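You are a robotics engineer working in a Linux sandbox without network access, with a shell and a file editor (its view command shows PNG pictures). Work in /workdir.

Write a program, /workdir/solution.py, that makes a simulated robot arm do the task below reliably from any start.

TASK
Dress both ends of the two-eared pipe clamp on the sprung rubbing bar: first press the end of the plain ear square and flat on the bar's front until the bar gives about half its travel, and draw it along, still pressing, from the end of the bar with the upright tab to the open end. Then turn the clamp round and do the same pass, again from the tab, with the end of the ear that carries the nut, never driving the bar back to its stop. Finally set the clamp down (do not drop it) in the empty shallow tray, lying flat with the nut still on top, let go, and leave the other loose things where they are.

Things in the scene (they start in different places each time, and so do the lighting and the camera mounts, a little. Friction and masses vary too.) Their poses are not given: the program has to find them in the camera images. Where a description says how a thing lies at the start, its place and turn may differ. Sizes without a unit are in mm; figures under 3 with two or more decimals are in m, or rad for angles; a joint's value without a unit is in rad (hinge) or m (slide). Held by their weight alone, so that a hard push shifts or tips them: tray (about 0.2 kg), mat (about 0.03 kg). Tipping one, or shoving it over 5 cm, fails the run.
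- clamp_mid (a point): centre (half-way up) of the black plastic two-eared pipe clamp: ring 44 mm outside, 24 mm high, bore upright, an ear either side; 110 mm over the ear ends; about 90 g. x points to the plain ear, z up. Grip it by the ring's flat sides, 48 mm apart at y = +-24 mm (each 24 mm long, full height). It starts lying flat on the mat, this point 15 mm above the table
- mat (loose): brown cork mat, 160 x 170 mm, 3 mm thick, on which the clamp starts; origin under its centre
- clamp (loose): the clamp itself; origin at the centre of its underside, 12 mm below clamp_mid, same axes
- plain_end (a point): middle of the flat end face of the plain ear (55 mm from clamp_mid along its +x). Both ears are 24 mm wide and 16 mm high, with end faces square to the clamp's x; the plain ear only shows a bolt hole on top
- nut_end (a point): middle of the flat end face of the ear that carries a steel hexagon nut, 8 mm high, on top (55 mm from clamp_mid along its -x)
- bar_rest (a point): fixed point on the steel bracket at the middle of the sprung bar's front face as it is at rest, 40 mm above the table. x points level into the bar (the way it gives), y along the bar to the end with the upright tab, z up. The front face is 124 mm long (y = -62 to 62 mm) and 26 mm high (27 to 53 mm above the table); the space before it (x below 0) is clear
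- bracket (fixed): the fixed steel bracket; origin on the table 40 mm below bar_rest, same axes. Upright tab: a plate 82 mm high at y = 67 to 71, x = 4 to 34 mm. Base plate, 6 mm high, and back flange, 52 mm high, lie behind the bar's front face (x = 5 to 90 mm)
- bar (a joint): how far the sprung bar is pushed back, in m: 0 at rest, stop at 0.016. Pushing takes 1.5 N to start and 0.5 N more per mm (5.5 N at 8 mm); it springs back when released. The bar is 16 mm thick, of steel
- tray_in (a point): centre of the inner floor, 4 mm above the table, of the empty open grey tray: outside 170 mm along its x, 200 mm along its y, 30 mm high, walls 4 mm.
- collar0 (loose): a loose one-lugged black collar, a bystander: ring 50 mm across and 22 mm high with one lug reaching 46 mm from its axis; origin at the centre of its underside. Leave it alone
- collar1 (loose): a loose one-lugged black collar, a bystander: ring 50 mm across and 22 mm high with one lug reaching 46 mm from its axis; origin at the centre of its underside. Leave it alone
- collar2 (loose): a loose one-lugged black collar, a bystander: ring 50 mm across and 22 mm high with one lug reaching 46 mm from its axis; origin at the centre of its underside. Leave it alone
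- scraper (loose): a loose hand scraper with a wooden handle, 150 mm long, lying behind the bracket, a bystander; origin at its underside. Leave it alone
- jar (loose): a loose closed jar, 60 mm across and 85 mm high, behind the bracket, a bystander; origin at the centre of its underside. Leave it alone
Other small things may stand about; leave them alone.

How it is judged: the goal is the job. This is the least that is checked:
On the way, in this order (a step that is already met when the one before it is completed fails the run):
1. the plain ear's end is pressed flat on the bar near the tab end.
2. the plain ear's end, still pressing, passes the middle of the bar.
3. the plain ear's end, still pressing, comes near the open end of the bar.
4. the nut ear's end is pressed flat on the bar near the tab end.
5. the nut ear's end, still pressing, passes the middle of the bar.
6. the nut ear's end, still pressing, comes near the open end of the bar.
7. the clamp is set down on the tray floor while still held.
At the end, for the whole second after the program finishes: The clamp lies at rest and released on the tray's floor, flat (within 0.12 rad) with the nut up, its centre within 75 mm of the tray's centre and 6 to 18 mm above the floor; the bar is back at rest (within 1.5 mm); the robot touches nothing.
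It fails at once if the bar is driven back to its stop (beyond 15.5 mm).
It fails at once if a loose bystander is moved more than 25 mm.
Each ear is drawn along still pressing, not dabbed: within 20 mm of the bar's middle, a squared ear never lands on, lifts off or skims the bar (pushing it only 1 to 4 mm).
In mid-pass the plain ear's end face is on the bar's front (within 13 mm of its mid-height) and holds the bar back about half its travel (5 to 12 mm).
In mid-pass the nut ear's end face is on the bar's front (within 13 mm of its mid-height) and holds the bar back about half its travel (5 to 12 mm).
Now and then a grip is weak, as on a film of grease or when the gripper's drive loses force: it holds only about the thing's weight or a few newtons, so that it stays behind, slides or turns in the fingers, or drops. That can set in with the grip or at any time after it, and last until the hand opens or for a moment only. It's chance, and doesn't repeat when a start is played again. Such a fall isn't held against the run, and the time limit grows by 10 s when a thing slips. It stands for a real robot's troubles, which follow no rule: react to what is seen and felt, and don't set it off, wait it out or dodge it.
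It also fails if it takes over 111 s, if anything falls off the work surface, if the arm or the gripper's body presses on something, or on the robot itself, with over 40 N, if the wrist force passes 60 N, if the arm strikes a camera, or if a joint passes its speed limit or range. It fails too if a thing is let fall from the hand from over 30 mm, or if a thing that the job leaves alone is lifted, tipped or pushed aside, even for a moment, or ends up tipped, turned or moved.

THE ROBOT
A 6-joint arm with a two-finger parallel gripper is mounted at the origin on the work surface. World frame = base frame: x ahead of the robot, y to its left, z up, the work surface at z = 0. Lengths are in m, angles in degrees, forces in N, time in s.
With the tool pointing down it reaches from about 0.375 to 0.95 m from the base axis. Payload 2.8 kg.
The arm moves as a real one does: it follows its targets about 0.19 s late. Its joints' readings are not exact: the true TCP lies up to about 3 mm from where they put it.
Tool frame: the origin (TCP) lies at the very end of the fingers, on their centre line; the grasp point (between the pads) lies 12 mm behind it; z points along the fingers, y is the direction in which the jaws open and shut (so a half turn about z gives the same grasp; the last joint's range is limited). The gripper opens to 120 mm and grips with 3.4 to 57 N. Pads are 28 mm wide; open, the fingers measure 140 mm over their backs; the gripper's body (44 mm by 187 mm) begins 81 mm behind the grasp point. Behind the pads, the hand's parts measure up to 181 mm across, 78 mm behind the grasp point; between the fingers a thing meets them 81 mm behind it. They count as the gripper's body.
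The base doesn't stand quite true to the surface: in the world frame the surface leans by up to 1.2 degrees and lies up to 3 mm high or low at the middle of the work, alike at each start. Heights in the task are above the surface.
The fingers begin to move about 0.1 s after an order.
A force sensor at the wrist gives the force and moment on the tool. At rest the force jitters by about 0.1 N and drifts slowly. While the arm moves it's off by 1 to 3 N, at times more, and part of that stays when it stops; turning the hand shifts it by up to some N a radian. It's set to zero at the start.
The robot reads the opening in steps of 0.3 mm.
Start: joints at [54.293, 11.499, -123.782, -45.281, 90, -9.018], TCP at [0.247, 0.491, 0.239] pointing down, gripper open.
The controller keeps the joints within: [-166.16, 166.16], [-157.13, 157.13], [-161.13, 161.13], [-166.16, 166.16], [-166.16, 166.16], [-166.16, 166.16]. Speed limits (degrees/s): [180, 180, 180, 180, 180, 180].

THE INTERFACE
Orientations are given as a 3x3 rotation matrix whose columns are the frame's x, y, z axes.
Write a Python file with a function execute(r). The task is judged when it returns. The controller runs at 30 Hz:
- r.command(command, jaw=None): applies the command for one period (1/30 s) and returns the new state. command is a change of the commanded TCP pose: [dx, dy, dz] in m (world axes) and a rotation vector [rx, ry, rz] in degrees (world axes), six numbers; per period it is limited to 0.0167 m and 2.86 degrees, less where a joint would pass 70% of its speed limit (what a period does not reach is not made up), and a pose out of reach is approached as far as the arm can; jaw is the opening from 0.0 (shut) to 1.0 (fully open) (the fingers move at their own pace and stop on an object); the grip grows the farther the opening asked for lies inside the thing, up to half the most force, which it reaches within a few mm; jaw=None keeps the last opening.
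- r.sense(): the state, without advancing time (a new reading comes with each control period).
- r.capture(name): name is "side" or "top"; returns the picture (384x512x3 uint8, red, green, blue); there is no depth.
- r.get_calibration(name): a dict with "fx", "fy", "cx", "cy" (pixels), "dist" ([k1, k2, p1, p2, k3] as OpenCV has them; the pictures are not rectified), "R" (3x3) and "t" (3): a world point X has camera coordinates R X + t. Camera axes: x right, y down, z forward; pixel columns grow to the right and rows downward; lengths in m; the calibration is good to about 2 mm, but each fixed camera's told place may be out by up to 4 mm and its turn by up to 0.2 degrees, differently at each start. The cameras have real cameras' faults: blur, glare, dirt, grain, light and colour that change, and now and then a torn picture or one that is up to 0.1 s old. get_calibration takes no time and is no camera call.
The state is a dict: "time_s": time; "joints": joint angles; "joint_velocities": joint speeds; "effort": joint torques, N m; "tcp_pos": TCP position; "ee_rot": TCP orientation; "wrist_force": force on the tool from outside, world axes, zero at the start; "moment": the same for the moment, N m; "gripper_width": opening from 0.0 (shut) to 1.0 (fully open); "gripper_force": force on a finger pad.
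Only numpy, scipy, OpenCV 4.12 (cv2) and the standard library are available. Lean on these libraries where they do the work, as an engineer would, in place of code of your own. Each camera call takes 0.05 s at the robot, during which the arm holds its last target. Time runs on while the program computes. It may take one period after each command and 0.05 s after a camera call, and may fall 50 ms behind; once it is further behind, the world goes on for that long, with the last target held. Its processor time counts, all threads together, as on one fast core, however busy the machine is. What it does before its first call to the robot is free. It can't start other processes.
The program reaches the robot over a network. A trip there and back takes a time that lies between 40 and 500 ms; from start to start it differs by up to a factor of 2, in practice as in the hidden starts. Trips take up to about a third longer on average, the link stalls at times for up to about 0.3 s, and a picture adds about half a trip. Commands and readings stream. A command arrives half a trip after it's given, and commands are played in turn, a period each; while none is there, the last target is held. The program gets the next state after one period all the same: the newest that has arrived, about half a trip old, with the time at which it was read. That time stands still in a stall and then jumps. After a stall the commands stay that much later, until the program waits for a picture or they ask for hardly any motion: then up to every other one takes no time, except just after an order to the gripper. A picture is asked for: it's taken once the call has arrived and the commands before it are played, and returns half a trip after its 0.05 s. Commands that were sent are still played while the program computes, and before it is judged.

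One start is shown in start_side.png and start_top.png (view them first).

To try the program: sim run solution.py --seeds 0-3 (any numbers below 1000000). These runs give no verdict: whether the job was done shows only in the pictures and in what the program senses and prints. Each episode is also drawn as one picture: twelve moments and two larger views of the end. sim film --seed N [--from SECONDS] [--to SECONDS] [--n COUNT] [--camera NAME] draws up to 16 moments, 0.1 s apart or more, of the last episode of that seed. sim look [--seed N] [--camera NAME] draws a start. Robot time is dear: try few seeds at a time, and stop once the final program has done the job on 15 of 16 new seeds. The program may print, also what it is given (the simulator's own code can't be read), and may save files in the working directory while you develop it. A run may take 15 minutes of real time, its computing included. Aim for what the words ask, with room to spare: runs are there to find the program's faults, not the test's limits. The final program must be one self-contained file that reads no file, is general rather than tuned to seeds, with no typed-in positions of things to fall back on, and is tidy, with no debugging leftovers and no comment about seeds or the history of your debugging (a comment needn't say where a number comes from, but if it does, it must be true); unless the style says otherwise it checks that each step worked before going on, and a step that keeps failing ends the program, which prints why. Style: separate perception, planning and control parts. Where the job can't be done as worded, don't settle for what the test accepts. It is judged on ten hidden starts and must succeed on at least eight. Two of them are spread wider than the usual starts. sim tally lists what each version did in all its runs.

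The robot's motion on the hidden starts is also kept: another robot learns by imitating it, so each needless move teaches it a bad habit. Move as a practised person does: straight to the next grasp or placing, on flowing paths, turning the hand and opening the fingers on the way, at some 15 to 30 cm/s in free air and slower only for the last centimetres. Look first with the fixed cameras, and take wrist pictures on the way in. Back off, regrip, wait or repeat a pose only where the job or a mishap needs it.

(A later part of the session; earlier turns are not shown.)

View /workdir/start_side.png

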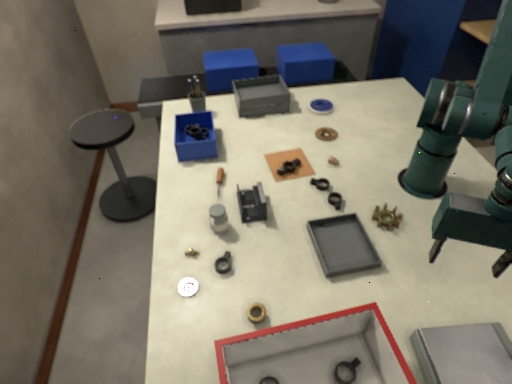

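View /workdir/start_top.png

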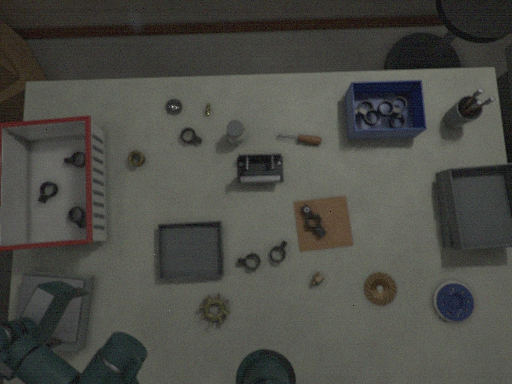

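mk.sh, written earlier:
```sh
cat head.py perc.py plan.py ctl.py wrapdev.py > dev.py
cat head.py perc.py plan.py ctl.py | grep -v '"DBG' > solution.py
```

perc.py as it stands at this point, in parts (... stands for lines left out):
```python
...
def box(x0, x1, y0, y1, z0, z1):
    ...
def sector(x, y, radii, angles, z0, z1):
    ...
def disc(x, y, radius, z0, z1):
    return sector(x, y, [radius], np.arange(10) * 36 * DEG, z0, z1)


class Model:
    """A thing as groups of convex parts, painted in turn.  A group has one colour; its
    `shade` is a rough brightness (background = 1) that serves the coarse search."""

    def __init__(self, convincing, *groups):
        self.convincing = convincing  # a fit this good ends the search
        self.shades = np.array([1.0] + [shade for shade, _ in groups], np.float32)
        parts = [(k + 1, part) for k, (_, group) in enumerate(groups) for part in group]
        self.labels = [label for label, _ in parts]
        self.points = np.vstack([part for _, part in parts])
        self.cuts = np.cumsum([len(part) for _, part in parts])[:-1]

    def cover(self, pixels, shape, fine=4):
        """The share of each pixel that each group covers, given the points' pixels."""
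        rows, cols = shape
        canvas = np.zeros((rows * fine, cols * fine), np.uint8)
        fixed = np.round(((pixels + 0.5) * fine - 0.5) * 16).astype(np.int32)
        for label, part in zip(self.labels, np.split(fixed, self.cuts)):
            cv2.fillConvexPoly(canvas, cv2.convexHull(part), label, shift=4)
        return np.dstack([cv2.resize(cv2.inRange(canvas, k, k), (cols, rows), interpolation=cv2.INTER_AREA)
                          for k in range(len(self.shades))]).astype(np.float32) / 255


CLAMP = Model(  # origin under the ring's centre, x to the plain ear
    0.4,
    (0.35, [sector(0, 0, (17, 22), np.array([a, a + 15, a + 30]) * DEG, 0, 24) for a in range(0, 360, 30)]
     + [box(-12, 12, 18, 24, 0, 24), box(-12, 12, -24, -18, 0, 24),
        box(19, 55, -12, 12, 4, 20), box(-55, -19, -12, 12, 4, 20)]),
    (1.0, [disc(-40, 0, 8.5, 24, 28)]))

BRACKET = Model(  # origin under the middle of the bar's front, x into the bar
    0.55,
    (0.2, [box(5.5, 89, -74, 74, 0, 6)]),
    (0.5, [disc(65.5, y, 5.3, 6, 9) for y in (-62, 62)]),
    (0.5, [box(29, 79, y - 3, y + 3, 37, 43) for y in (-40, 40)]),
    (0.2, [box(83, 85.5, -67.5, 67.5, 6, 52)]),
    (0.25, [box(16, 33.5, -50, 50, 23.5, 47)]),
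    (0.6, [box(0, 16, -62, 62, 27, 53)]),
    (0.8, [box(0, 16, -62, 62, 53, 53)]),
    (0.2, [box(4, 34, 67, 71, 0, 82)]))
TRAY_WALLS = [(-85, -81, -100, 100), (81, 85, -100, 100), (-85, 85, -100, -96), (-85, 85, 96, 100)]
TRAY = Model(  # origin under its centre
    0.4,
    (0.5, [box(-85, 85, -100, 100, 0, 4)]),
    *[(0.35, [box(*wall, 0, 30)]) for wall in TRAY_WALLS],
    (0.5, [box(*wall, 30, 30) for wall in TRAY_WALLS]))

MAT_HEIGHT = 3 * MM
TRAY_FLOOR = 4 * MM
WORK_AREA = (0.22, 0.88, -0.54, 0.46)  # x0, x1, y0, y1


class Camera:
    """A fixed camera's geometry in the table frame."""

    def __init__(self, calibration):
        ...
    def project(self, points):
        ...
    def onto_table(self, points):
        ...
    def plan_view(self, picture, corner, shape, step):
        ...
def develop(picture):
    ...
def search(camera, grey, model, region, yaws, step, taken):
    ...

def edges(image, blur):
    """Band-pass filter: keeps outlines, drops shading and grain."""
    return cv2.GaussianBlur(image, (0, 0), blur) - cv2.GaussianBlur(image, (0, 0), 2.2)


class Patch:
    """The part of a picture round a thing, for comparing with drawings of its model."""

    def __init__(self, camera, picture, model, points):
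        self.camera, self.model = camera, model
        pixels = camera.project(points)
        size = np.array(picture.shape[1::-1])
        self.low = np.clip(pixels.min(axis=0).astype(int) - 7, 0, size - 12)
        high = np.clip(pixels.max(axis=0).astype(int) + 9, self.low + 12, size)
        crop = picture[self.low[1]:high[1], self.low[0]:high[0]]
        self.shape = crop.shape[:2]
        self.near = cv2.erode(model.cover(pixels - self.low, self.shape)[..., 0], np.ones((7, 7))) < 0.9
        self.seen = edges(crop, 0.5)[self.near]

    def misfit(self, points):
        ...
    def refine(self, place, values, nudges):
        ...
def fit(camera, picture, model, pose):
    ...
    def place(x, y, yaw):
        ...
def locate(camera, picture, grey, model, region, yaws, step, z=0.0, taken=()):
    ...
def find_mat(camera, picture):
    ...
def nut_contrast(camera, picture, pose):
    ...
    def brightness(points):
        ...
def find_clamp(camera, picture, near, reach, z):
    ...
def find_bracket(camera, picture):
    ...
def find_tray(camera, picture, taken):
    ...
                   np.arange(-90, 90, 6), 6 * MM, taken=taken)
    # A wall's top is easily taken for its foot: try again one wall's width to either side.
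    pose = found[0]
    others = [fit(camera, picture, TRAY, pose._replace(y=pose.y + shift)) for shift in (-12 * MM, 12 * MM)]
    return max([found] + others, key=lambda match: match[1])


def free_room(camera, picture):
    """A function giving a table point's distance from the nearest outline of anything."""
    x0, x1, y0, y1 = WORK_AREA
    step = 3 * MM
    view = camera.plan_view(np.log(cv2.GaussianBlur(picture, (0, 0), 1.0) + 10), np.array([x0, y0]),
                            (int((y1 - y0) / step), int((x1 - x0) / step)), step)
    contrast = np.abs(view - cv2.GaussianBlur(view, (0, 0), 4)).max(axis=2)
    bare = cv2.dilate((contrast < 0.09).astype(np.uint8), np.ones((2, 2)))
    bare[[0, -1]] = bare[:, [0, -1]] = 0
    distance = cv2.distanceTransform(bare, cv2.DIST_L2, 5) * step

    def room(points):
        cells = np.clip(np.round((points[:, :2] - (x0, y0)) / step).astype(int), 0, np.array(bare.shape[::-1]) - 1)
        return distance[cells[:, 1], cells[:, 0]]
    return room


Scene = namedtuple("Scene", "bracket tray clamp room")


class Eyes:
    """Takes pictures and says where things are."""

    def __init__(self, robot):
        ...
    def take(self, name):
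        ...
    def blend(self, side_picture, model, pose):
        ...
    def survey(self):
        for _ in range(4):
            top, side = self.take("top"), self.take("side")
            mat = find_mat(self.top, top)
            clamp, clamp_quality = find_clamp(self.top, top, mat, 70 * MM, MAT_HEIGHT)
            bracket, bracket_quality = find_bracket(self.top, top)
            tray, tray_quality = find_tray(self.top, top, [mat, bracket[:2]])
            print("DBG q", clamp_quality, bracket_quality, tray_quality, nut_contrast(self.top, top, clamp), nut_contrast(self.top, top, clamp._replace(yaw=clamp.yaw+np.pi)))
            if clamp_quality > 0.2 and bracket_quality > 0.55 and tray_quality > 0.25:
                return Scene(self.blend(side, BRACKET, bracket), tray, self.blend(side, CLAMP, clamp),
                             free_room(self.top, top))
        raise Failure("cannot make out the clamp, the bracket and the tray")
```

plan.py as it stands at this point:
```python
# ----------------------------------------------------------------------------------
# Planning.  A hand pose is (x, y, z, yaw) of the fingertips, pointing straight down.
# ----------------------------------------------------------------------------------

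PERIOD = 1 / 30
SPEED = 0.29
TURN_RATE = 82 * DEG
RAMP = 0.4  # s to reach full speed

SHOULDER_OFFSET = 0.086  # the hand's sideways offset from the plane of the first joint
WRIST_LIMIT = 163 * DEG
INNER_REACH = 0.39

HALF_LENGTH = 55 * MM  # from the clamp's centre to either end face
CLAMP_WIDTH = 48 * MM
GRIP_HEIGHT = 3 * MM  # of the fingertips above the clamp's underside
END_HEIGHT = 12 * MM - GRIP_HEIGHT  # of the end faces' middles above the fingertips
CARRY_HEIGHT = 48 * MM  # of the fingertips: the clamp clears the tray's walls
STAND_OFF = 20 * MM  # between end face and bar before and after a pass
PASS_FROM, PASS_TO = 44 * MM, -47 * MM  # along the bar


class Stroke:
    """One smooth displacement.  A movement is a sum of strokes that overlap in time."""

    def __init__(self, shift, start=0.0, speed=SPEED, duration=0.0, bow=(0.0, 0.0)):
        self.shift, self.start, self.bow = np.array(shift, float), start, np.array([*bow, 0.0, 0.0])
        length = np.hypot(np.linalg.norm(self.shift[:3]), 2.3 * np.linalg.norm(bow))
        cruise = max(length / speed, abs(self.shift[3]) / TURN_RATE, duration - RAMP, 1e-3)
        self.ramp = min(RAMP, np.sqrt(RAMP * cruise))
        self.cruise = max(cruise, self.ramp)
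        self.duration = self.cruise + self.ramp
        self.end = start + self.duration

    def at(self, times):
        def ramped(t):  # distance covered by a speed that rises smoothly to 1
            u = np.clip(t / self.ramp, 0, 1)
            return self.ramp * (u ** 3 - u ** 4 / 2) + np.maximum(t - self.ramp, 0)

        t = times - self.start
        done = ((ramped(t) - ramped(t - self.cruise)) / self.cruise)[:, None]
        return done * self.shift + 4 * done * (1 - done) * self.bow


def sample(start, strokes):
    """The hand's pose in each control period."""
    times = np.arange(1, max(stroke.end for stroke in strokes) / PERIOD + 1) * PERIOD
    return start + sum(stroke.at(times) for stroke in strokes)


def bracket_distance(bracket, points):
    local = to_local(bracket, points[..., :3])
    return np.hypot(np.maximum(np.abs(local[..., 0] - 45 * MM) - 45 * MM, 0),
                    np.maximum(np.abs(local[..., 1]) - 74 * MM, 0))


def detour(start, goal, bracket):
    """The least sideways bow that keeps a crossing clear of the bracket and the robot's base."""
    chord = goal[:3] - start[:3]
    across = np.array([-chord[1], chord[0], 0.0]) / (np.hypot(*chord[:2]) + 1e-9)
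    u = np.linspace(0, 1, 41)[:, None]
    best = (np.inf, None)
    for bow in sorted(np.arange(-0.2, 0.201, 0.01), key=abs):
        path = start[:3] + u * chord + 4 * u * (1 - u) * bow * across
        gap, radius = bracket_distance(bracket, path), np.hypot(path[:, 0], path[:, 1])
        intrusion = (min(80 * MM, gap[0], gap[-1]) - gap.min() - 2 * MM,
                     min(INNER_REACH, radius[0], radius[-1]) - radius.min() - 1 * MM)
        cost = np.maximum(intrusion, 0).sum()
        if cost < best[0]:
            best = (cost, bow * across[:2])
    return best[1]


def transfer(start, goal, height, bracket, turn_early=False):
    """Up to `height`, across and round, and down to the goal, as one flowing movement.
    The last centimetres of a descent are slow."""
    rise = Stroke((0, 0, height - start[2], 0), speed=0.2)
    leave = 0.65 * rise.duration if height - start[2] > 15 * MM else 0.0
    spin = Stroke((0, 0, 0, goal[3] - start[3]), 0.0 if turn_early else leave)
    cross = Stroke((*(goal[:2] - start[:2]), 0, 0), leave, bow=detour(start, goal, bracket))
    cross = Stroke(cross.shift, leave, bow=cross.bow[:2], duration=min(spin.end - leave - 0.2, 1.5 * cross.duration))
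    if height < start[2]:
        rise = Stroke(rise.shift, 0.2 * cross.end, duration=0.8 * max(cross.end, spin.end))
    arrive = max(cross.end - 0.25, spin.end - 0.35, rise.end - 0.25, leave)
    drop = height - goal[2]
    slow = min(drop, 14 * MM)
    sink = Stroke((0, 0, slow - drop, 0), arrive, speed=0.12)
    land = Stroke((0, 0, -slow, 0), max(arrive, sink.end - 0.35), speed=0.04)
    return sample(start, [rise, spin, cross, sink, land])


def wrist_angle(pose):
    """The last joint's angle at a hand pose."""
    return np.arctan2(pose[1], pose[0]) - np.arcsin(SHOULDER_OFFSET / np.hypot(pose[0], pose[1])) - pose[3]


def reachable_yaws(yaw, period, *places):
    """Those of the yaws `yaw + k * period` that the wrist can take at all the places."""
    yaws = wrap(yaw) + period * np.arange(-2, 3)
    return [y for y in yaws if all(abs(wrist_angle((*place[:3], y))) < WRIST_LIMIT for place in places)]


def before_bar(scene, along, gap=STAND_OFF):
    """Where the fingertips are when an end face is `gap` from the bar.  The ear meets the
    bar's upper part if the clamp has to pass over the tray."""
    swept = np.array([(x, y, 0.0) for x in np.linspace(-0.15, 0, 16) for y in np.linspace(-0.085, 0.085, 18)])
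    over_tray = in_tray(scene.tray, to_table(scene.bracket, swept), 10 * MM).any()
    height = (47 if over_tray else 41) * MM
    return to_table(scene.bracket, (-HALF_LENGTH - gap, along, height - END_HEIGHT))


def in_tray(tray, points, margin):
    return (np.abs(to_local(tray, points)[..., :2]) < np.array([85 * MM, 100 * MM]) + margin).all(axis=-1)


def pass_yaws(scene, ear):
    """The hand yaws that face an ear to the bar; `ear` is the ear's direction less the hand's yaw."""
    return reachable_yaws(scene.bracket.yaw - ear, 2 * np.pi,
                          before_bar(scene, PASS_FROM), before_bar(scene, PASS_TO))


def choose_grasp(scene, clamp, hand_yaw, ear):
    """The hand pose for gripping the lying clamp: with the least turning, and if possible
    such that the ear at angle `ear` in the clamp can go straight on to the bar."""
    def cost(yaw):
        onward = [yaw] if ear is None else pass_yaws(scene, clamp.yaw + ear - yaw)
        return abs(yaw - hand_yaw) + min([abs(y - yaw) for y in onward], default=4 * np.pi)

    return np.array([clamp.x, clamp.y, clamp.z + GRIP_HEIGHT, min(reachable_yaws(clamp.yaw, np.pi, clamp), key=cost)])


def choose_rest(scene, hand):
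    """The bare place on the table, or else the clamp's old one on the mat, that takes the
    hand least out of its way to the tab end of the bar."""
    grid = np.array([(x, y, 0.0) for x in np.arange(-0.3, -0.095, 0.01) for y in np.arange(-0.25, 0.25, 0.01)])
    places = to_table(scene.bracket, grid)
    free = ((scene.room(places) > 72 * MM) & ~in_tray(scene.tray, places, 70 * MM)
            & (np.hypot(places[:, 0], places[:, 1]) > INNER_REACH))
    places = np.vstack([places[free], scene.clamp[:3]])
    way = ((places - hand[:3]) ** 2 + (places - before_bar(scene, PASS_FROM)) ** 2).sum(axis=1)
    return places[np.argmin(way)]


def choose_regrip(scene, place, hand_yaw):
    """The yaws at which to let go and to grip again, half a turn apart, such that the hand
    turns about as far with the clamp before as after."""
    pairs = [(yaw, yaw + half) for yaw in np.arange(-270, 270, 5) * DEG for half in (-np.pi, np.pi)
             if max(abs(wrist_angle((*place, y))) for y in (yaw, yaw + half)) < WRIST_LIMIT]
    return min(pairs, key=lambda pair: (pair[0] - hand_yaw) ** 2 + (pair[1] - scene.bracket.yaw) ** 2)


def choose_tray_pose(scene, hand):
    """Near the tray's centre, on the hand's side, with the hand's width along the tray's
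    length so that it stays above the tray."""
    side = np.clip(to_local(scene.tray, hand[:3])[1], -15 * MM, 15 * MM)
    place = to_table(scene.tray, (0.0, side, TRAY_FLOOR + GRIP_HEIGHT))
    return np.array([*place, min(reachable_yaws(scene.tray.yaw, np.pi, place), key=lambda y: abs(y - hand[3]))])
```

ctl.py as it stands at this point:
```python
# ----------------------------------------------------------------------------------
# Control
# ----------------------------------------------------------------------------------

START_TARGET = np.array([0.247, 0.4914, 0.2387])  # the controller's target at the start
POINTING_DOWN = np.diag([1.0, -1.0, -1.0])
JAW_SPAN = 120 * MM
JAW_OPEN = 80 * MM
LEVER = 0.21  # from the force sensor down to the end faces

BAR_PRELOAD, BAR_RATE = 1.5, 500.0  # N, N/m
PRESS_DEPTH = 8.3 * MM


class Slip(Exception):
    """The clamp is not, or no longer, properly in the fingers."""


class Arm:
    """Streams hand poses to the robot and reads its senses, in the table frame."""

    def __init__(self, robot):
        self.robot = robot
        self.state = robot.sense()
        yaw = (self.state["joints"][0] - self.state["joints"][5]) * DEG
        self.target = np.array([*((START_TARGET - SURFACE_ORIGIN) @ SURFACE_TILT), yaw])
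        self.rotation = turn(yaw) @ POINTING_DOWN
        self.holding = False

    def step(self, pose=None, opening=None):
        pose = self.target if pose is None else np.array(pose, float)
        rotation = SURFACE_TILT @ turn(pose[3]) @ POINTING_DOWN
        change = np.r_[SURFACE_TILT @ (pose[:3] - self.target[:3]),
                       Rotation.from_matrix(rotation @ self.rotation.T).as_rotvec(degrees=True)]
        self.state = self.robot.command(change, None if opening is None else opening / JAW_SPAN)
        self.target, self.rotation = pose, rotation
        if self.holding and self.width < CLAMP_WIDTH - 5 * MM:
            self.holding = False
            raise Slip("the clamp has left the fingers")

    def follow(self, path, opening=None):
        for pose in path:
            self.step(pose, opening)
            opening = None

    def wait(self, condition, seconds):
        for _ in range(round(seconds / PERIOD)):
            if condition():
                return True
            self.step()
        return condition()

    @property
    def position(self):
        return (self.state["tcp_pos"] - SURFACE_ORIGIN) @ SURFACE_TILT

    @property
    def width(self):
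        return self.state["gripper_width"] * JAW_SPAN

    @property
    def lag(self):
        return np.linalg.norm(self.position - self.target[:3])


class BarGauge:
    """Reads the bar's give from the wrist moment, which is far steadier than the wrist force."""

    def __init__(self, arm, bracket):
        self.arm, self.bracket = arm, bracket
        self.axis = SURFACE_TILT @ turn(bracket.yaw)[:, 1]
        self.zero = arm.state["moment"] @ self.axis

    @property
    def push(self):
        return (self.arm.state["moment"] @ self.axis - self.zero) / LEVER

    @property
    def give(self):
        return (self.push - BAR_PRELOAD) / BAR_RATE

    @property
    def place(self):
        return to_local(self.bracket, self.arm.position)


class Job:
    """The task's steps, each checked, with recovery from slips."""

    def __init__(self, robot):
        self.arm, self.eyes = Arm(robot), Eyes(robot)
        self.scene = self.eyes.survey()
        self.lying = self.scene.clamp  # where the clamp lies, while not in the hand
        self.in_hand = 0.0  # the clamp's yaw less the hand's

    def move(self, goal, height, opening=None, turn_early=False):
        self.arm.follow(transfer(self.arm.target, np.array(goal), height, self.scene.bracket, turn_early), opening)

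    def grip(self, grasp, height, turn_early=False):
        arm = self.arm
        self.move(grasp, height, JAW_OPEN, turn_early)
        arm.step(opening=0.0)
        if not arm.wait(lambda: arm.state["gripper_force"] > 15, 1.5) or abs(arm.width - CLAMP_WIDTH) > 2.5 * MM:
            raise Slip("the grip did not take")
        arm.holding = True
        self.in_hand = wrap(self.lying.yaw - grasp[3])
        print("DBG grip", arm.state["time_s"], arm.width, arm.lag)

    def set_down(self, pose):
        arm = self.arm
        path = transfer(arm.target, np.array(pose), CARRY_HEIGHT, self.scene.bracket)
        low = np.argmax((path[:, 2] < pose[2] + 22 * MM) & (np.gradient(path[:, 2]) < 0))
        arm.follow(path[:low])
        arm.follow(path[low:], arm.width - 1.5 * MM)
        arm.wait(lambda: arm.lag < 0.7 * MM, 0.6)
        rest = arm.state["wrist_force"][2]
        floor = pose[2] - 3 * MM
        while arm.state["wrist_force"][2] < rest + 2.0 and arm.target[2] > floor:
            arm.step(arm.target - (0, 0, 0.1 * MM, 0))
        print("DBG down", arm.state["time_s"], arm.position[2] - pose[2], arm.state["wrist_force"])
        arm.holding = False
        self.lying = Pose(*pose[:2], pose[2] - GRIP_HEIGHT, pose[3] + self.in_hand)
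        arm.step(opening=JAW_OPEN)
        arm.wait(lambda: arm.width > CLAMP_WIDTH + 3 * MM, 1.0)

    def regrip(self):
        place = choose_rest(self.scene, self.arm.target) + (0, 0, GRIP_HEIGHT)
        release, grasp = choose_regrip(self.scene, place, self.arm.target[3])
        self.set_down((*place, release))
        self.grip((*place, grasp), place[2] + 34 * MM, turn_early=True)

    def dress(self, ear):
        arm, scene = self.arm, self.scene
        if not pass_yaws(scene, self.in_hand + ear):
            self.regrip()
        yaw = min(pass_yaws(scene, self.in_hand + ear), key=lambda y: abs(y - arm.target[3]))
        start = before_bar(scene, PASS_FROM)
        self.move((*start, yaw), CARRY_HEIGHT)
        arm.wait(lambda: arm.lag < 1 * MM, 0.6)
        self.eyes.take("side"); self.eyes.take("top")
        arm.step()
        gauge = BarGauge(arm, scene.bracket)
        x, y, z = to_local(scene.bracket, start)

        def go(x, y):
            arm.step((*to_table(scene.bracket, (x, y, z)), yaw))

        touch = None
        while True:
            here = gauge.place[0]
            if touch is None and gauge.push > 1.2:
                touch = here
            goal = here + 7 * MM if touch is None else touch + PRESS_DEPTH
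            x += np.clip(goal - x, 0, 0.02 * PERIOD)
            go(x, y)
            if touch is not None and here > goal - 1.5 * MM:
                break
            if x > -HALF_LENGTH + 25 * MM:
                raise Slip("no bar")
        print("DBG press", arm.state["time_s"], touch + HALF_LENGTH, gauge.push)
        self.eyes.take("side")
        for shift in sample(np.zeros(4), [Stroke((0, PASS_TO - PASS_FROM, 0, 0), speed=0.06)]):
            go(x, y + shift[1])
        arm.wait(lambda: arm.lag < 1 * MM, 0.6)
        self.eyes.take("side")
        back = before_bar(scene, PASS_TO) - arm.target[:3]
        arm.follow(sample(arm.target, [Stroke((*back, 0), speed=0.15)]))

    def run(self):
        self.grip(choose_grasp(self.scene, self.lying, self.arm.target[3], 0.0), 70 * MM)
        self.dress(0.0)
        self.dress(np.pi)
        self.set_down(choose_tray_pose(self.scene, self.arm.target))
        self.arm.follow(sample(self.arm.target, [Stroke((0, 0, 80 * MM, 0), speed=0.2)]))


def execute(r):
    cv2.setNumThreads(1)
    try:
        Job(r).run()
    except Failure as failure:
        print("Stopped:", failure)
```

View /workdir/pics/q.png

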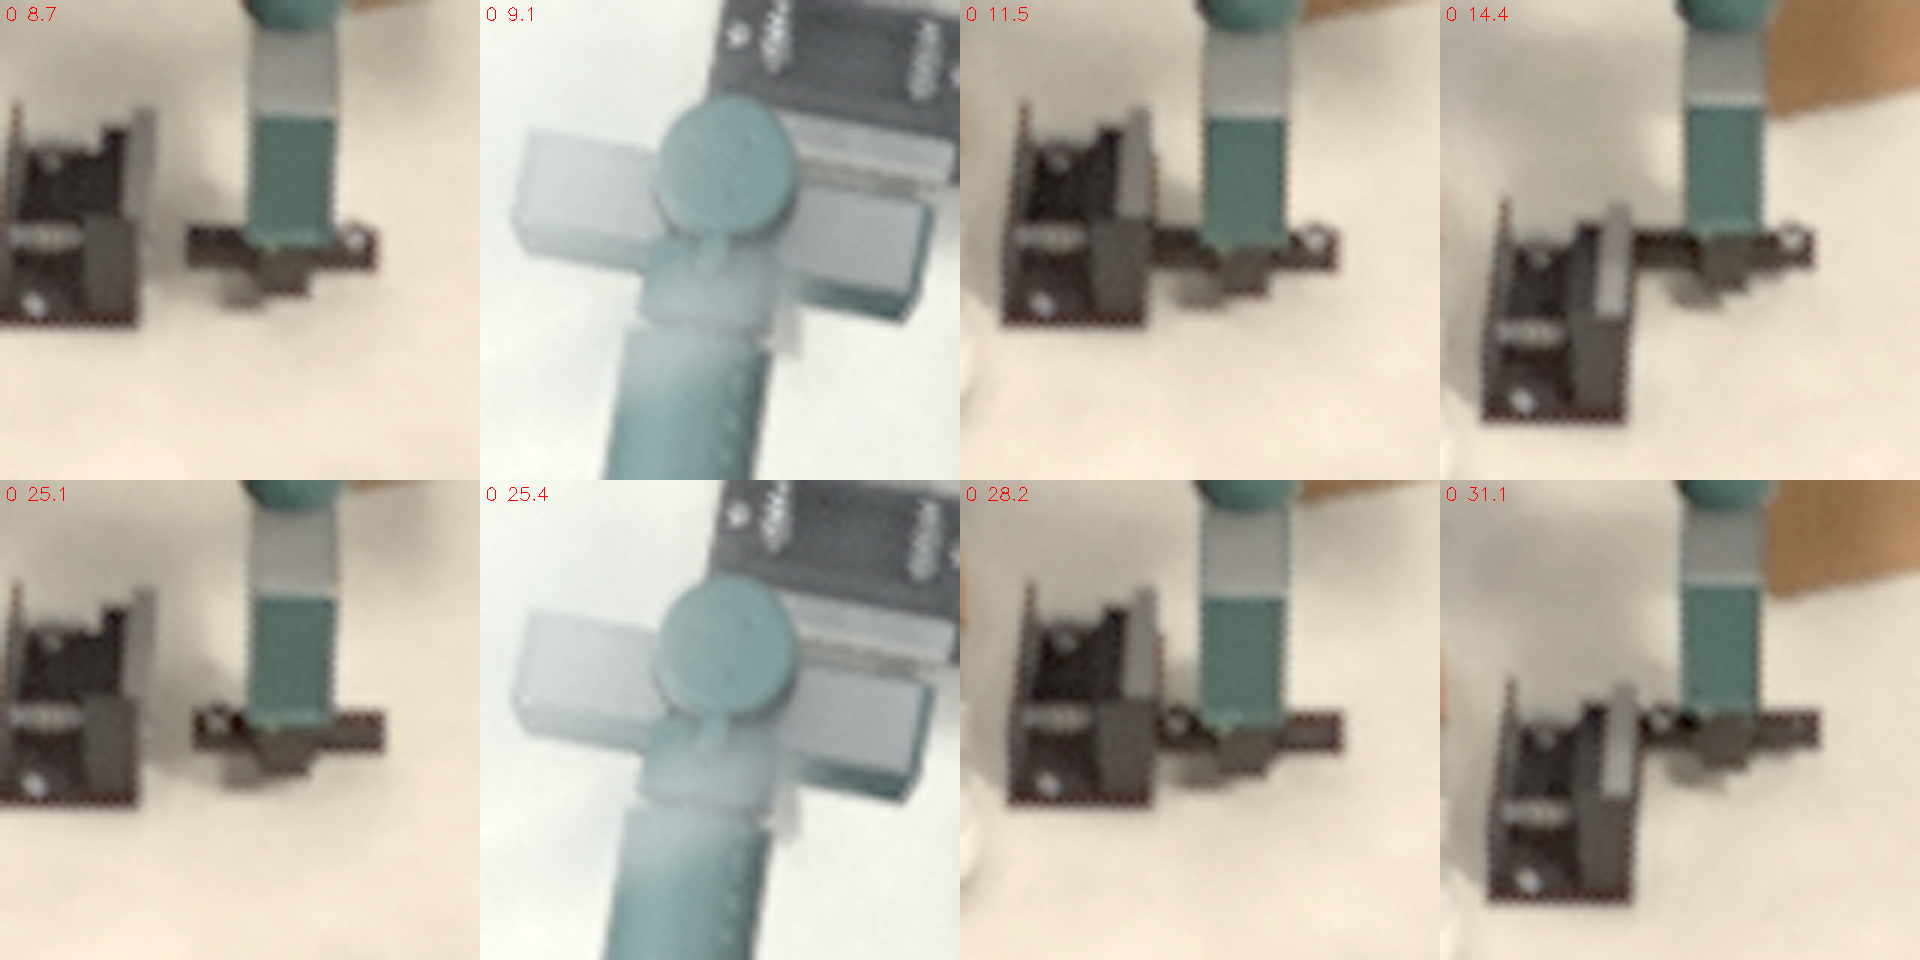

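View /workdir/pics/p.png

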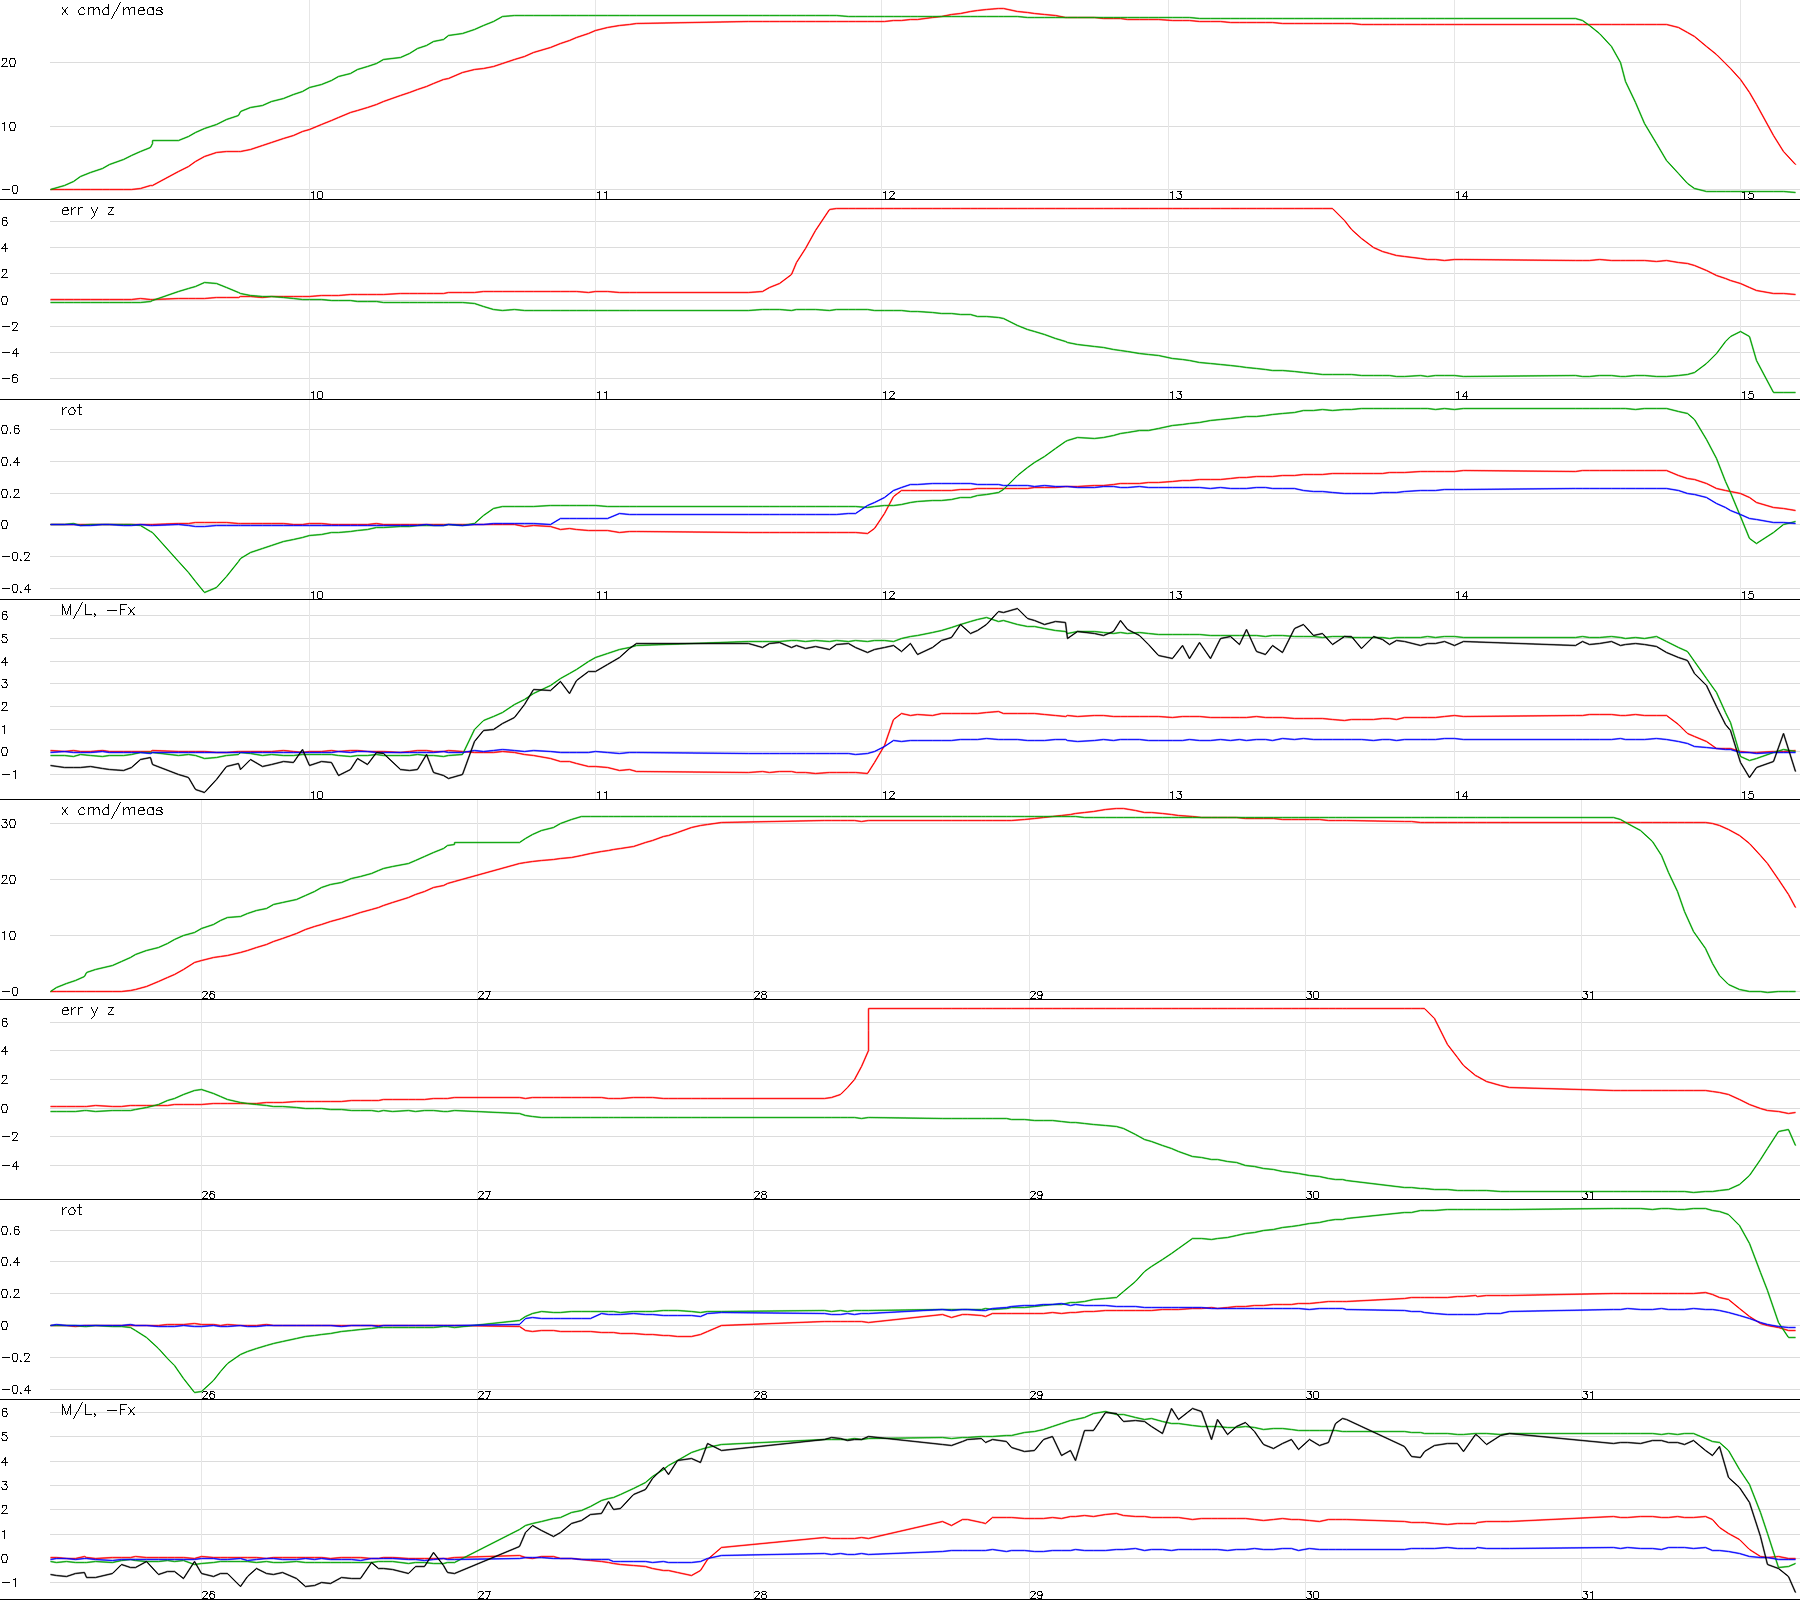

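```bash
cd /workdir; python3 - <<'E'
s=open('perc.py').read()
s=s.replace('''CLAMP = Model(  # origin under the ring's centre, x to the plain ear
    0.4,
''','''CLAMP_GROUPS = (  # origin under the ring's centre, x to the plain ear
''').replace('''    (1.0, [disc(-40, 0, 8.5, 24, 28)]))
''','''    (1.0, [disc(-40, 0, 8.5, 24, 28)]))
CLAMP = Model(0.4, *CLAMP_GROUPS)

HELD_CLAMP = Model(  # with the near finger and the gripper's body before it; origin at the fingertips
    0.5, *CLAMP_GROUPS,
    (0.3, [box(-14, 14, 24, 34, 0, 93)]),
    (0.5, [box(-22, 22, -93, 93, 93, 175)]))
''')
s=s.replace('''def free_room''','''def fit_held(camera, picture, hand, reverse):
    """How the clamp sits in the hand, whose +y finger faces the camera: its slide along the
    ears, its drop, its tilt about the jaws' axis, and the fit's quality."""
    middle = np.array([0.0, 0.0, 12 * MM])
    clamp = (CLAMP.points - middle) @ turn(np.pi * reverse)
    gripper = HELD_CLAMP.points[len(clamp):]

    def place(x, y, slide, drop, tilt):
        held = clamp @ Rotation.from_euler("y", tilt).as_matrix().T + middle + (slide, 0, -GRIP_HEIGHT - drop)
        return to_table(hand, np.vstack([held, gripper]) + (x, y, 0))

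    patch = Patch(camera, picture, HELD_CLAMP, to_table(hand, box(-58, 58, -14, 34, -22, 40)))
    starts = [(0, 0, 0, drop * MM, tilt * DEG) for drop in (0, 8) for tilt in (0, -10, 10, -22, 22, -40, 40)]
    start = min(starts, key=lambda values: np.sum(patch.misfit(place(*values)) ** 2))
    values, quality = patch.refine(place, start, [1 * MM, 1.5 * MM, 1 * MM, 1.5 * MM, 1.5 * DEG])
    print("DBG held", (values / [MM, MM, MM, MM, DEG]).round(1), round(quality, 2))
    return (*values[2:], quality)


def free_room''')
s=s.replace('''        self.near = cv2.erode(model.cover(pixels - self.low, self.shape)[..., 0], np.ones((7, 7))) < 0.9
''','''        hull = cv2.convexHull(np.round(pixels - self.low).astype(np.int32))
        self.near = cv2.dilate(cv2.fillConvexPoly(np.zeros(self.shape, np.uint8), hull, 1), np.ones((7, 7))) > 0
''').replace('"""The part of a picture round a thing,','"""The part of a picture round some points,')
s=s.replace("MAT_HEIGHT = 3 * MM\n","MAT_HEIGHT = 3 * MM\nGRIP_HEIGHT = 3 * MM  # of the fingertips above the held clamp's underside\n")
s=s.replace('"bracket tray clamp room"','"bracket tray mat clamp room"').replace("tray, self.blend(side, CLAMP, clamp),","tray, mat, self.blend(side, CLAMP, clamp),")
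s=s.rstrip()+'''

    def seek_clamp(self, near):
        """The clamp, lying flat and nut up somewhere about a place."""
        for reach in (0.08, 0.14, 0.22):
            picture = self.take("top")
            pose, quality = find_clamp(self.top, picture, near, reach, 0.0)
            print("DBG seek", np.round(pose, 3), quality, nut_contrast(self.top, picture, pose))
            if quality > 0.25 and nut_contrast(self.top, picture, pose) > 10:
                return pose
        raise Failure("cannot see the clamp lying flat with its nut up")

    def sits_square(self, hand, clamp_yaw):
        """Whether the held clamp is level and well between the pads; None if it cannot be seen."""
        facing = Pose(*hand[:3], wrap(2 * hand[3]) / 2)
        for _ in range(2):
            slide, drop, tilt, quality = fit_held(self.side, self.take("side"), facing,
                                                  np.cos(clamp_yaw - facing.yaw) < 0)
            if quality > 0.4:
                return abs(slide) < 10 * MM and drop < 7 * MM and abs(tilt) < 4 * DEG
        return None


'''
open('perc.py','w').write(s)

s=open('plan.py').read()
s=s.replace("GRIP_HEIGHT = 3 * MM  # of the fingertips above the clamp's underside\n","")
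s=s.replace("PASS_FROM, PASS_TO = 44 * MM, -47 * MM","PASS_FROM, PASS_TO = 44 * MM, -49 * MM")
a=s.index('def transfer');b=s.index('def wrist_angle')
s=s[:a]+'''def transfer(start, goal, height, bracket, landing=40 * MM, in_place=False):
    """Off the bar if need be, up to `height`, across and round, and down to the goal, as one
    flowing movement.  The last centimetre of the descent is made at the speed `landing`."""
    strokes, clear = [], 0.0
    too_near = HALF_LENGTH + STAND_OFF - bracket_distance(bracket, start)
    origin = start.copy()
    if too_near > 5 * MM and not in_place:
        strokes.append(Stroke((*turn(bracket.yaw) @ (-too_near, 0, 0), 0), speed=0.15))
        origin, clear = start + strokes[0].shift, 0.6 * strokes[0].duration

    rise = Stroke((0, 0, height - start[2], 0), clear, speed=0.2)
    leave = clear + (0.65 if rise.shift[2] > 25 * MM else 0.3 if rise.shift[2] > 0 else 0.0) * rise.duration
    spin = Stroke((0, 0, 0, goal[3] - start[3]), 0.0 if in_place else leave)
    cross = Stroke((*(goal[:2] - origin[:2]), 0, 0), leave, bow=detour(origin, goal, bracket))
    # Whichever of turning and crossing is the quicker is spread over the other.
    spin = Stroke(spin.shift, spin.start, duration=cross.duration - 0.2)
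    cross = Stroke(cross.shift, leave, bow=cross.bow[:2], duration=min(spin.end - leave - 0.2, 2 * cross.duration))
    if height < start[2]:
        rise = Stroke(rise.shift, 0.25 * cross.end, duration=0.75 * max(cross.end, spin.end) + 0.1)

    arrive = max(cross.end - 0.3, spin.end - 0.35, rise.end - 0.4, leave)
    drop = height - goal[2]
    slow = min(drop, 12 * MM)
    sink = Stroke((0, 0, slow - drop, 0), arrive, speed=0.15)
    land = Stroke((0, 0, -slow, 0), max(arrive, sink.end - 0.35), speed=landing)
    return sample(start, strokes + [rise, spin, cross, sink, land])


'''+s[b:]
s=s.rstrip()+'''


def choose_opening(scene, grasp):
    """The fingers' opening for a grasp: narrow if something stands beside a fallen clamp."""
    backs = to_table(grasp, box(-14, 14, -45, 45, 0, 0))
    on_mat = np.hypot(*(grasp[:2] - scene.mat)) < 60 * MM
    return 80 * MM if on_mat or scene.room(backs).min() > 12 * MM else 64 * MM


def floor_height(scene, place):
    """The height of what lies under a place; near the mat's edge, the mat's."""
    if in_tray(scene.tray, np.array(place[:3]), 0.0):
        return TRAY_FLOOR
    return MAT_HEIGHT if np.hypot(place[0] - scene.mat[0], place[1] - scene.mat[1]) < 0.11 else 0.0


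def out_of_view(place, hand):
    """A hand pose at which the arm does not hide a place from the top camera."""
    bearing = np.arctan2(place[1], place[0])
    aside = -np.copysign(max(32 * DEG - abs(bearing), 14 * DEG), bearing)
    pose = np.array([0.55 * np.cos(aside), 0.55 * np.sin(aside), 0.14, hand[3]])
    pose[3] += wrist_angle(pose) - np.clip(wrist_angle(pose), -120 * DEG, 120 * DEG)
    return pose


'''
open('plan.py','w').write(s)

s=open('ctl.py').read()
s=s.replace("JAW_OPEN = 80 * MM\n","FIRM_GRIP = 15.0  # N on a pad\n")
s=s.replace("PRESS_DEPTH = 8.3 * MM\n","PRESS_DEPTH = 9.0 * MM  # as commanded; the arm yields about 1 mm of it\nSLIDE_LIMIT = 3.0 * MM  # of the clamp in the fingers during a pass\nPLAIN_EAR, NUT_EAR = 0.0, np.pi  # directions in the clamp\n")
s=s.replace('''        if self.holding and self.width < CLAMP_WIDTH - 5 * MM:
            self.holding = False
            raise Slip("the clamp has left the fingers")
''','''        if self.watch_grip and abs(self.width - CLAMP_WIDTH) > 4 * MM:
            self.watch_grip = False
            raise Slip("the clamp's flats have left the pads")
''').replace("self.holding = False\n\n    def step","self.watch_grip = False\n\n    def step")
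a=s.index('    @property\n    def position')
s=s[:a]+'''    def close(self):
        """Shut the fingers until they stand still."""
        self.step(opening=0.0)
        self.wait(lambda: self.width < CLAMP_WIDTH + 4 * MM or self.grips_firmly, 1.2)
        self.wait(lambda: self.grips_firmly, 0.2)

    def open(self, opening):
        self.watch_grip = False
        self.step(opening=opening)
        self.wait(lambda: self.width > CLAMP_WIDTH + 3 * MM, 1.2)

    @property
    def position(self):
        return (self.state["tcp_pos"] - SURFACE_ORIGIN) @ SURFACE_TILT

    @property
    def width(self):
        return self.state["gripper_width"] * JAW_SPAN

    @property
    def grips_firmly(self):
        return self.state["gripper_force"] > FIRM_GRIP

    @property
    def lift(self):
        """The upward force on the hand."""
        return self.state["wrist_force"][2]


class BarPass:
    """One pass of an ear along the bar, from the stand-off pose at the tab end.

    It works in the bracket's frame.  The push on the bar is read from the wrist moment, which
    is far steadier than the wrist force, and the spring's law turns it into the bar's give.
    The hand's x less the give is where the ear would just touch the bar; that place shifts
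    only if the clamp slides in the fingers.
    """

    def __init__(self, arm, bracket):
        self.arm, self.bracket = arm, bracket
        self.x, self.y, self.z = to_local(bracket, arm.target[:3])
        self.axis = SURFACE_TILT @ turn(bracket.yaw)[:, 1]
        self.zero = arm.state["moment"] @ self.axis
        self.first_touch = self.touch = None

    def go(self):
        """Command the present target; returns the hand's sensed place and the bar's give."""
        self.arm.step((*to_table(self.bracket, (self.x, self.y, self.z)), self.arm.target[3]))
        place = to_local(self.bracket, self.arm.position)
        push = (self.arm.state["moment"] @ self.axis - self.zero) / LEVER
        give = (push - BAR_PRELOAD) / BAR_RATE
        if self.touch is not None:
            self.touch += 0.2 * (place[0] - give - self.touch)
        elif push > 0.6 * BAR_PRELOAD:
            self.first_touch = self.touch = place[0] - max(give, 0.0)
        self.log.append((self.arm.state["time_s"], *place, give, self.touch or 0))  # "DBG
        return place, give

    @property
    def slid(self):
        return abs(self.touch - self.first_touch) > SLIDE_LIMIT

    @property
    def pressed_x(self):
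        return min(self.touch, self.first_touch + SLIDE_LIMIT) + PRESS_DEPTH

    def press(self):
        """Close in on the bar, never commanding more than a safe lead beyond what has been felt."""
        self.log = []  # "DBG
        speed = 0.0
        for _ in range(round(5.0 / PERIOD)):
            place, give = self.go()
            if self.touch is None:
                if place[0] > -HALF_LENGTH + 14 * MM:
                    raise Slip("the ear finds no firm contact with the bar")
                goal = max(place[0] + 8 * MM, -HALF_LENGTH - 1 * MM)
            elif self.slid:
                raise Slip("the clamp gave way on the bar")
            elif give > PRESS_DEPTH - 3 * MM:
                return
            else:
                goal = self.pressed_x
            speed = min(speed + 0.2 * PERIOD, 0.045, 7 * (goal - self.x))
            self.x += speed * PERIOD
        raise Slip("the bar does not give as it should")

    def draw(self):
        """Draw the ear to the open end, holding the depth and the height."""
        height, slid = self.z, False
        path = self.y + sample(np.zeros(4), [Stroke((0, PASS_TO - self.y, 0, 0), speed=0.065)])[:, 1]
        for self.y in np.r_[path, np.full(round(0.8 / PERIOD), PASS_TO)]:
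            place, give = self.go()
            slid = slid or self.slid or give < 4.5 * MM
            # Once the ear is bound for the bar's middle it must not be lifted off there.
            if slid and self.y > 28 * MM or place[1] < PASS_TO + 7 * MM:
                break
            self.x += 0.2 * (self.pressed_x - self.x)
            self.z = np.clip(self.z + 1.8 * PERIOD * (height - place[2]), height - 3 * MM, height + 7 * MM)
        L = np.array(self.log) * [1, 1e3, 1e3, 1e3, 1e3, 1e3]; D = L[L[:, 2] < 41]; print("DBG pass t %.1f touch %.1f" % (L[-1, 0], self.first_touch * 1e3 + 55), len(D) and "give %.1f..%.1f dz %.1f..%.1f slide %.1f..%.1f yend %.1f" % (D[:, 4].min(), D[:, 4].max(), D[:, 3].min() - height * 1e3, D[:, 3].max() - height * 1e3, D[:, 5].min() - self.first_touch * 1e3, D[:, 5].max() - self.first_touch * 1e3, D[-1, 2]))
        if slid or place[1] > PASS_TO + 10 * MM:
            raise Slip("the ear did not hold the bar back all the way")


class Job:
    """The task's steps, each checked, with recovery from slips."""

    def __init__(self, robot):
        self.arm, self.eyes = Arm(robot), Eyes(robot)
        self.scene = self.eyes.survey()
        self.lying = self.scene.clamp  # the clamp's pose while it is not held
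        self.in_hand = None  # the clamp's yaw less the hand's while it is held
        self.doubted = False  # whether an unclear picture of the grip has led to a new grip
        print("DBG scene", np.round([self.scene.bracket, self.scene.tray, self.scene.clamp], 3).tolist())

    def path_to(self, goal, height, **options):
        return transfer(self.arm.target, np.array(goal), height, self.scene.bracket, **options)

    def grip(self, grasp, height, in_place=False):
        arm, opening = self.arm, choose_opening(self.scene, grasp)
        arm.follow(self.path_to(grasp, height, in_place=in_place), opening)
        for _ in range(3):
            arm.close()
            print("DBG grip %.1f width %.1f force %.1f lag %.1f" % (arm.state["time_s"], arm.width * 1e3, arm.state["gripper_force"], np.linalg.norm(arm.position - arm.target[:3]) * 1e3))
            on_flats = abs(arm.width - CLAMP_WIDTH) < 1.5 * MM
            if on_flats and arm.grips_firmly:
                arm.watch_grip = True
                self.in_hand = wrap(self.lying.yaw - grasp[3])
                return
            arm.open(opening)
            if not on_flats:
                break
        raise Slip("the fingers get no firm hold on the flats")

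    def pick_up(self, ear):
        if self.in_hand is None:
            self.grip(choose_grasp(self.scene, self.lying, self.arm.target[3], ear), 70 * MM)

    def set_down(self, pose):
        """Lower the clamp until the floor is felt, and let go.  Returns whether it was felt
        at the height at which the clamp lies flat."""
        arm, forces = self.arm, []
        for target in self.path_to(pose - np.array([0, 0, 0.7 * MM, 0]), CARRY_HEIGHT, landing=18 * MM):
            arm.step(target)
            forces.append(arm.lift)
            if target[2] < pose[2] + 15 * MM and arm.lift > forces[0] + 15:
                break
        unloaded = np.median(forces)

        def landed():
            return arm.lift > unloaded + 2.5 and arm.position[2] < pose[2] + 15 * MM

        arm.wait(landed, 0.6)
        while not landed():
            if arm.target[2] < pose[2] - 5 * MM:
                break
            arm.step(arm.target - (0, 0, 0.15 * MM, 0))
        flat = landed() and arm.position[2] < pose[2] + 4 * MM
        print("DBG down %.1f dz %.1f force %.1f" % (arm.state["time_s"], (arm.position[2] - pose[2]) * 1e3, arm.lift - unloaded))
        self.lying = Pose(*pose[:2], pose[2] - GRIP_HEIGHT, pose[3] + self.in_hand)
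        self.in_hand = None
        arm.open(choose_opening(self.scene, pose))
        return flat

    def regrip(self):
        """Turn the clamp round in the hand, for the wrist's range is short of a full turn."""
        place = choose_rest(self.scene, self.arm.target) + (0, 0, GRIP_HEIGHT)
        release, grasp = choose_regrip(self.scene, place, self.arm.target[3])
        if not self.set_down(np.array([*place, release])):
            raise Slip("the clamp did not come down flat")
        self.grip(np.array([*place, grasp]), place[2] + 34 * MM, in_place=True)

    def dress(self, ear):
        arm, scene = self.arm, self.scene
        self.pick_up(ear)
        if not pass_yaws(scene, self.in_hand + ear):
            self.regrip()
        yaw = min(pass_yaws(scene, self.in_hand + ear), key=lambda y: abs(y - arm.target[3]))
        arm.follow(self.path_to((*before_bar(scene, PASS_FROM), yaw), CARRY_HEIGHT))
        square = self.eyes.sits_square(arm.target, yaw + self.in_hand)
        if square is None:
            square, self.doubted = self.doubted, True
        arm.step()
        if not (square and arm.grips_firmly):
            raise Slip("the clamp does not sit square and firm in the fingers")
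        bar_pass = BarPass(arm, scene.bracket)
        bar_pass.press()
        bar_pass.draw()

    def put_away(self):
        arm, scene = self.arm, self.scene
        self.pick_up(None)
        flat = self.set_down(choose_tray_pose(scene, arm.target))
        if not flat:
            self.look_for_clamp(self.lying)
            if not in_tray(scene.tray, np.array(self.lying[:3]), -40 * MM):
                raise Slip("the clamp is not well inside the tray")
        else:
            arm.follow(sample(arm.target, [Stroke((0, 0, 70 * MM, 0), speed=0.2)]))
            arm.wait(lambda: arm.position[2] > arm.target[2] - 5 * MM, 1.0)

    def look_for_clamp(self, near):
        arm = self.arm
        aside = out_of_view(near, arm.target)
        arm.follow(self.path_to(aside, aside[2]))
        pose = self.eyes.seek_clamp(near)
        self.lying = pose._replace(z=floor_height(self.scene, pose))

    def recover(self):
        """Set the clamp down if it still hangs in the fingers, then see where it lies."""
        arm, near = self.arm, self.arm.position
        arm.watch_grip = False
        if self.in_hand is not None:
            arm.wait(lambda: arm.width < 10 * MM or arm.state["gripper_force"] > 1, 0.5)
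            if arm.width > 10 * MM:
                near = choose_rest(self.scene, arm.target) + (0, 0, GRIP_HEIGHT)
                self.set_down(np.array([*near, min(reachable_yaws(arm.target[3], np.pi / 4, near),
                                                   key=lambda y: abs(y - arm.target[3]))]))
            self.in_hand = None
        self.look_for_clamp(near)

    def attempt(self, name, step):
        for tries_left in (3, 2, 1, 0):
            try:
                return step()
            except Slip as slip:
                print(f"{name}: {slip} (at {self.arm.state['time_s']:.1f} s)")
                if not tries_left:
                    raise Failure(f"{name} keeps failing") from slip
                self.recover()

    def run(self):
        self.attempt("dressing the plain ear", lambda: self.dress(PLAIN_EAR))
        self.attempt("dressing the nut ear", lambda: self.dress(NUT_EAR))
        self.attempt("laying the clamp in the tray", self.put_away)
        print("Both ears dressed; the clamp lies in the tray.")


def execute(r):
    cv2.setNumThreads(1)
    try:
        Job(r).run()
    except Failure as failure:
        print("Stopped:", failure)
'''
open('ctl.py','w').write(s)
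E
sh mk.sh; cat > t5.py <<'E'
exec(open('dev.py').read())
import pickle,time,v
for k in range(16):
    d=v.load(k)
    class R:
        get_calibration=lambda s,n:d['cal'][n]
        capture=lambda s,n:d[n][1]
    t=time.time();sc=Eyes(R()).survey();g=choose_grasp(sc,sc.clamp,1.105,0);ih=sc.clamp.yaw-g[3]
    print(k,'%.2f'%(time.time()-t),np.round(sc.tray,3),'J6 grasp %.0f'%(wrist_angle(g)/DEG),'J6 bar %.0f'%(wrist_angle((*before_bar(sc,0),sc.bracket.yaw))/DEG),len(pass_yaws(sc,ih)),len(pass_yaws(sc,ih+np.pi)),before_bar(sc,0)[2].round(3),to_local(sc.bracket,choose_rest(sc,before_bar(sc,PASS_TO))).round(2))
D=pickle.load(open('logs/000.pkl','rb'));cam=Camera(D['cal']['side'])
for i,rev in((2,0),(6,1)):
    n,im,s,_=D['P'][i];R=s['ee_rot'];t=time.time();fit_held(cam,develop(im),Pose(*((s['tcp_pos']-SURFACE_ORIGIN)@SURFACE_TILT),np.arctan2(R[1,0],R[0,0])),rev);print(time.time()-t)
E
python3 t5.py
```

```text
DBG q 0.6010633263648958 0.801196882625032 0.5212600319388647 67.04349 1.8401871
0 0.74 [ 0.52   0.279  0.    -0.3  ] J6 grasp -17 J6 bar -3 1 0 0.032 [-0.1  0.   0. ]
DBG q 0.6860935723969253 0.8152108052516845 0.6768777556993653 55.35132 4.9510727
1 0.74 [0.35  0.304 0.    0.027] J6 grasp 16 J6 bar -13 0 1 0.032 [-0.1  0.   0. ]
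DBG q 0.45470881708231337 0.7777197805059142 0.6532175971223215 29.955612 -1.3157463
2 0.72 [ 0.523  0.286  0.    -0.207] J6 grasp 108 J6 bar 9 1 0 0.038 [-0.1  -0.01  0.  ]
DBG q 0.300359089524448 0.8138322398742472 0.7508870100026881 32.49727 2.5606918
3 0.78 [ 0.526  0.351  0.    -0.014] J6 grasp -139 J6 bar 13 1 0 0.032 [-0.1   0.01  0.  ]
DBG q 0.5292371228435175 0.8017438257031646 0.21744498691261394 53.73506 0.26572418
DBG q 0.5292371228435175 0.8017438257031646 0.21744498691261394 53.73506 0.26572418
DBG q 0.5292371228435175 0.8017438257031646 0.21744498691261394 53.73506 0.26572418
DBG q 0.5292371228435175 0.8017438257031646 0.21744498691261394 53.73506 0.26572418
Traceback (most recent call last):
  File "/workdir/t5.py", line 8, in <module>
    t=time.time();sc=Eyes(R()).survey();g=choose_grasp(sc,sc.clamp,1.105,0);ih=sc.clamp.yaw-g[3]
                     ~~~~~~~~~~~~~~~~^^
  File "<string>", line 360, in survey
Failure: cannot make out the clamp, the bracket and the tray
```

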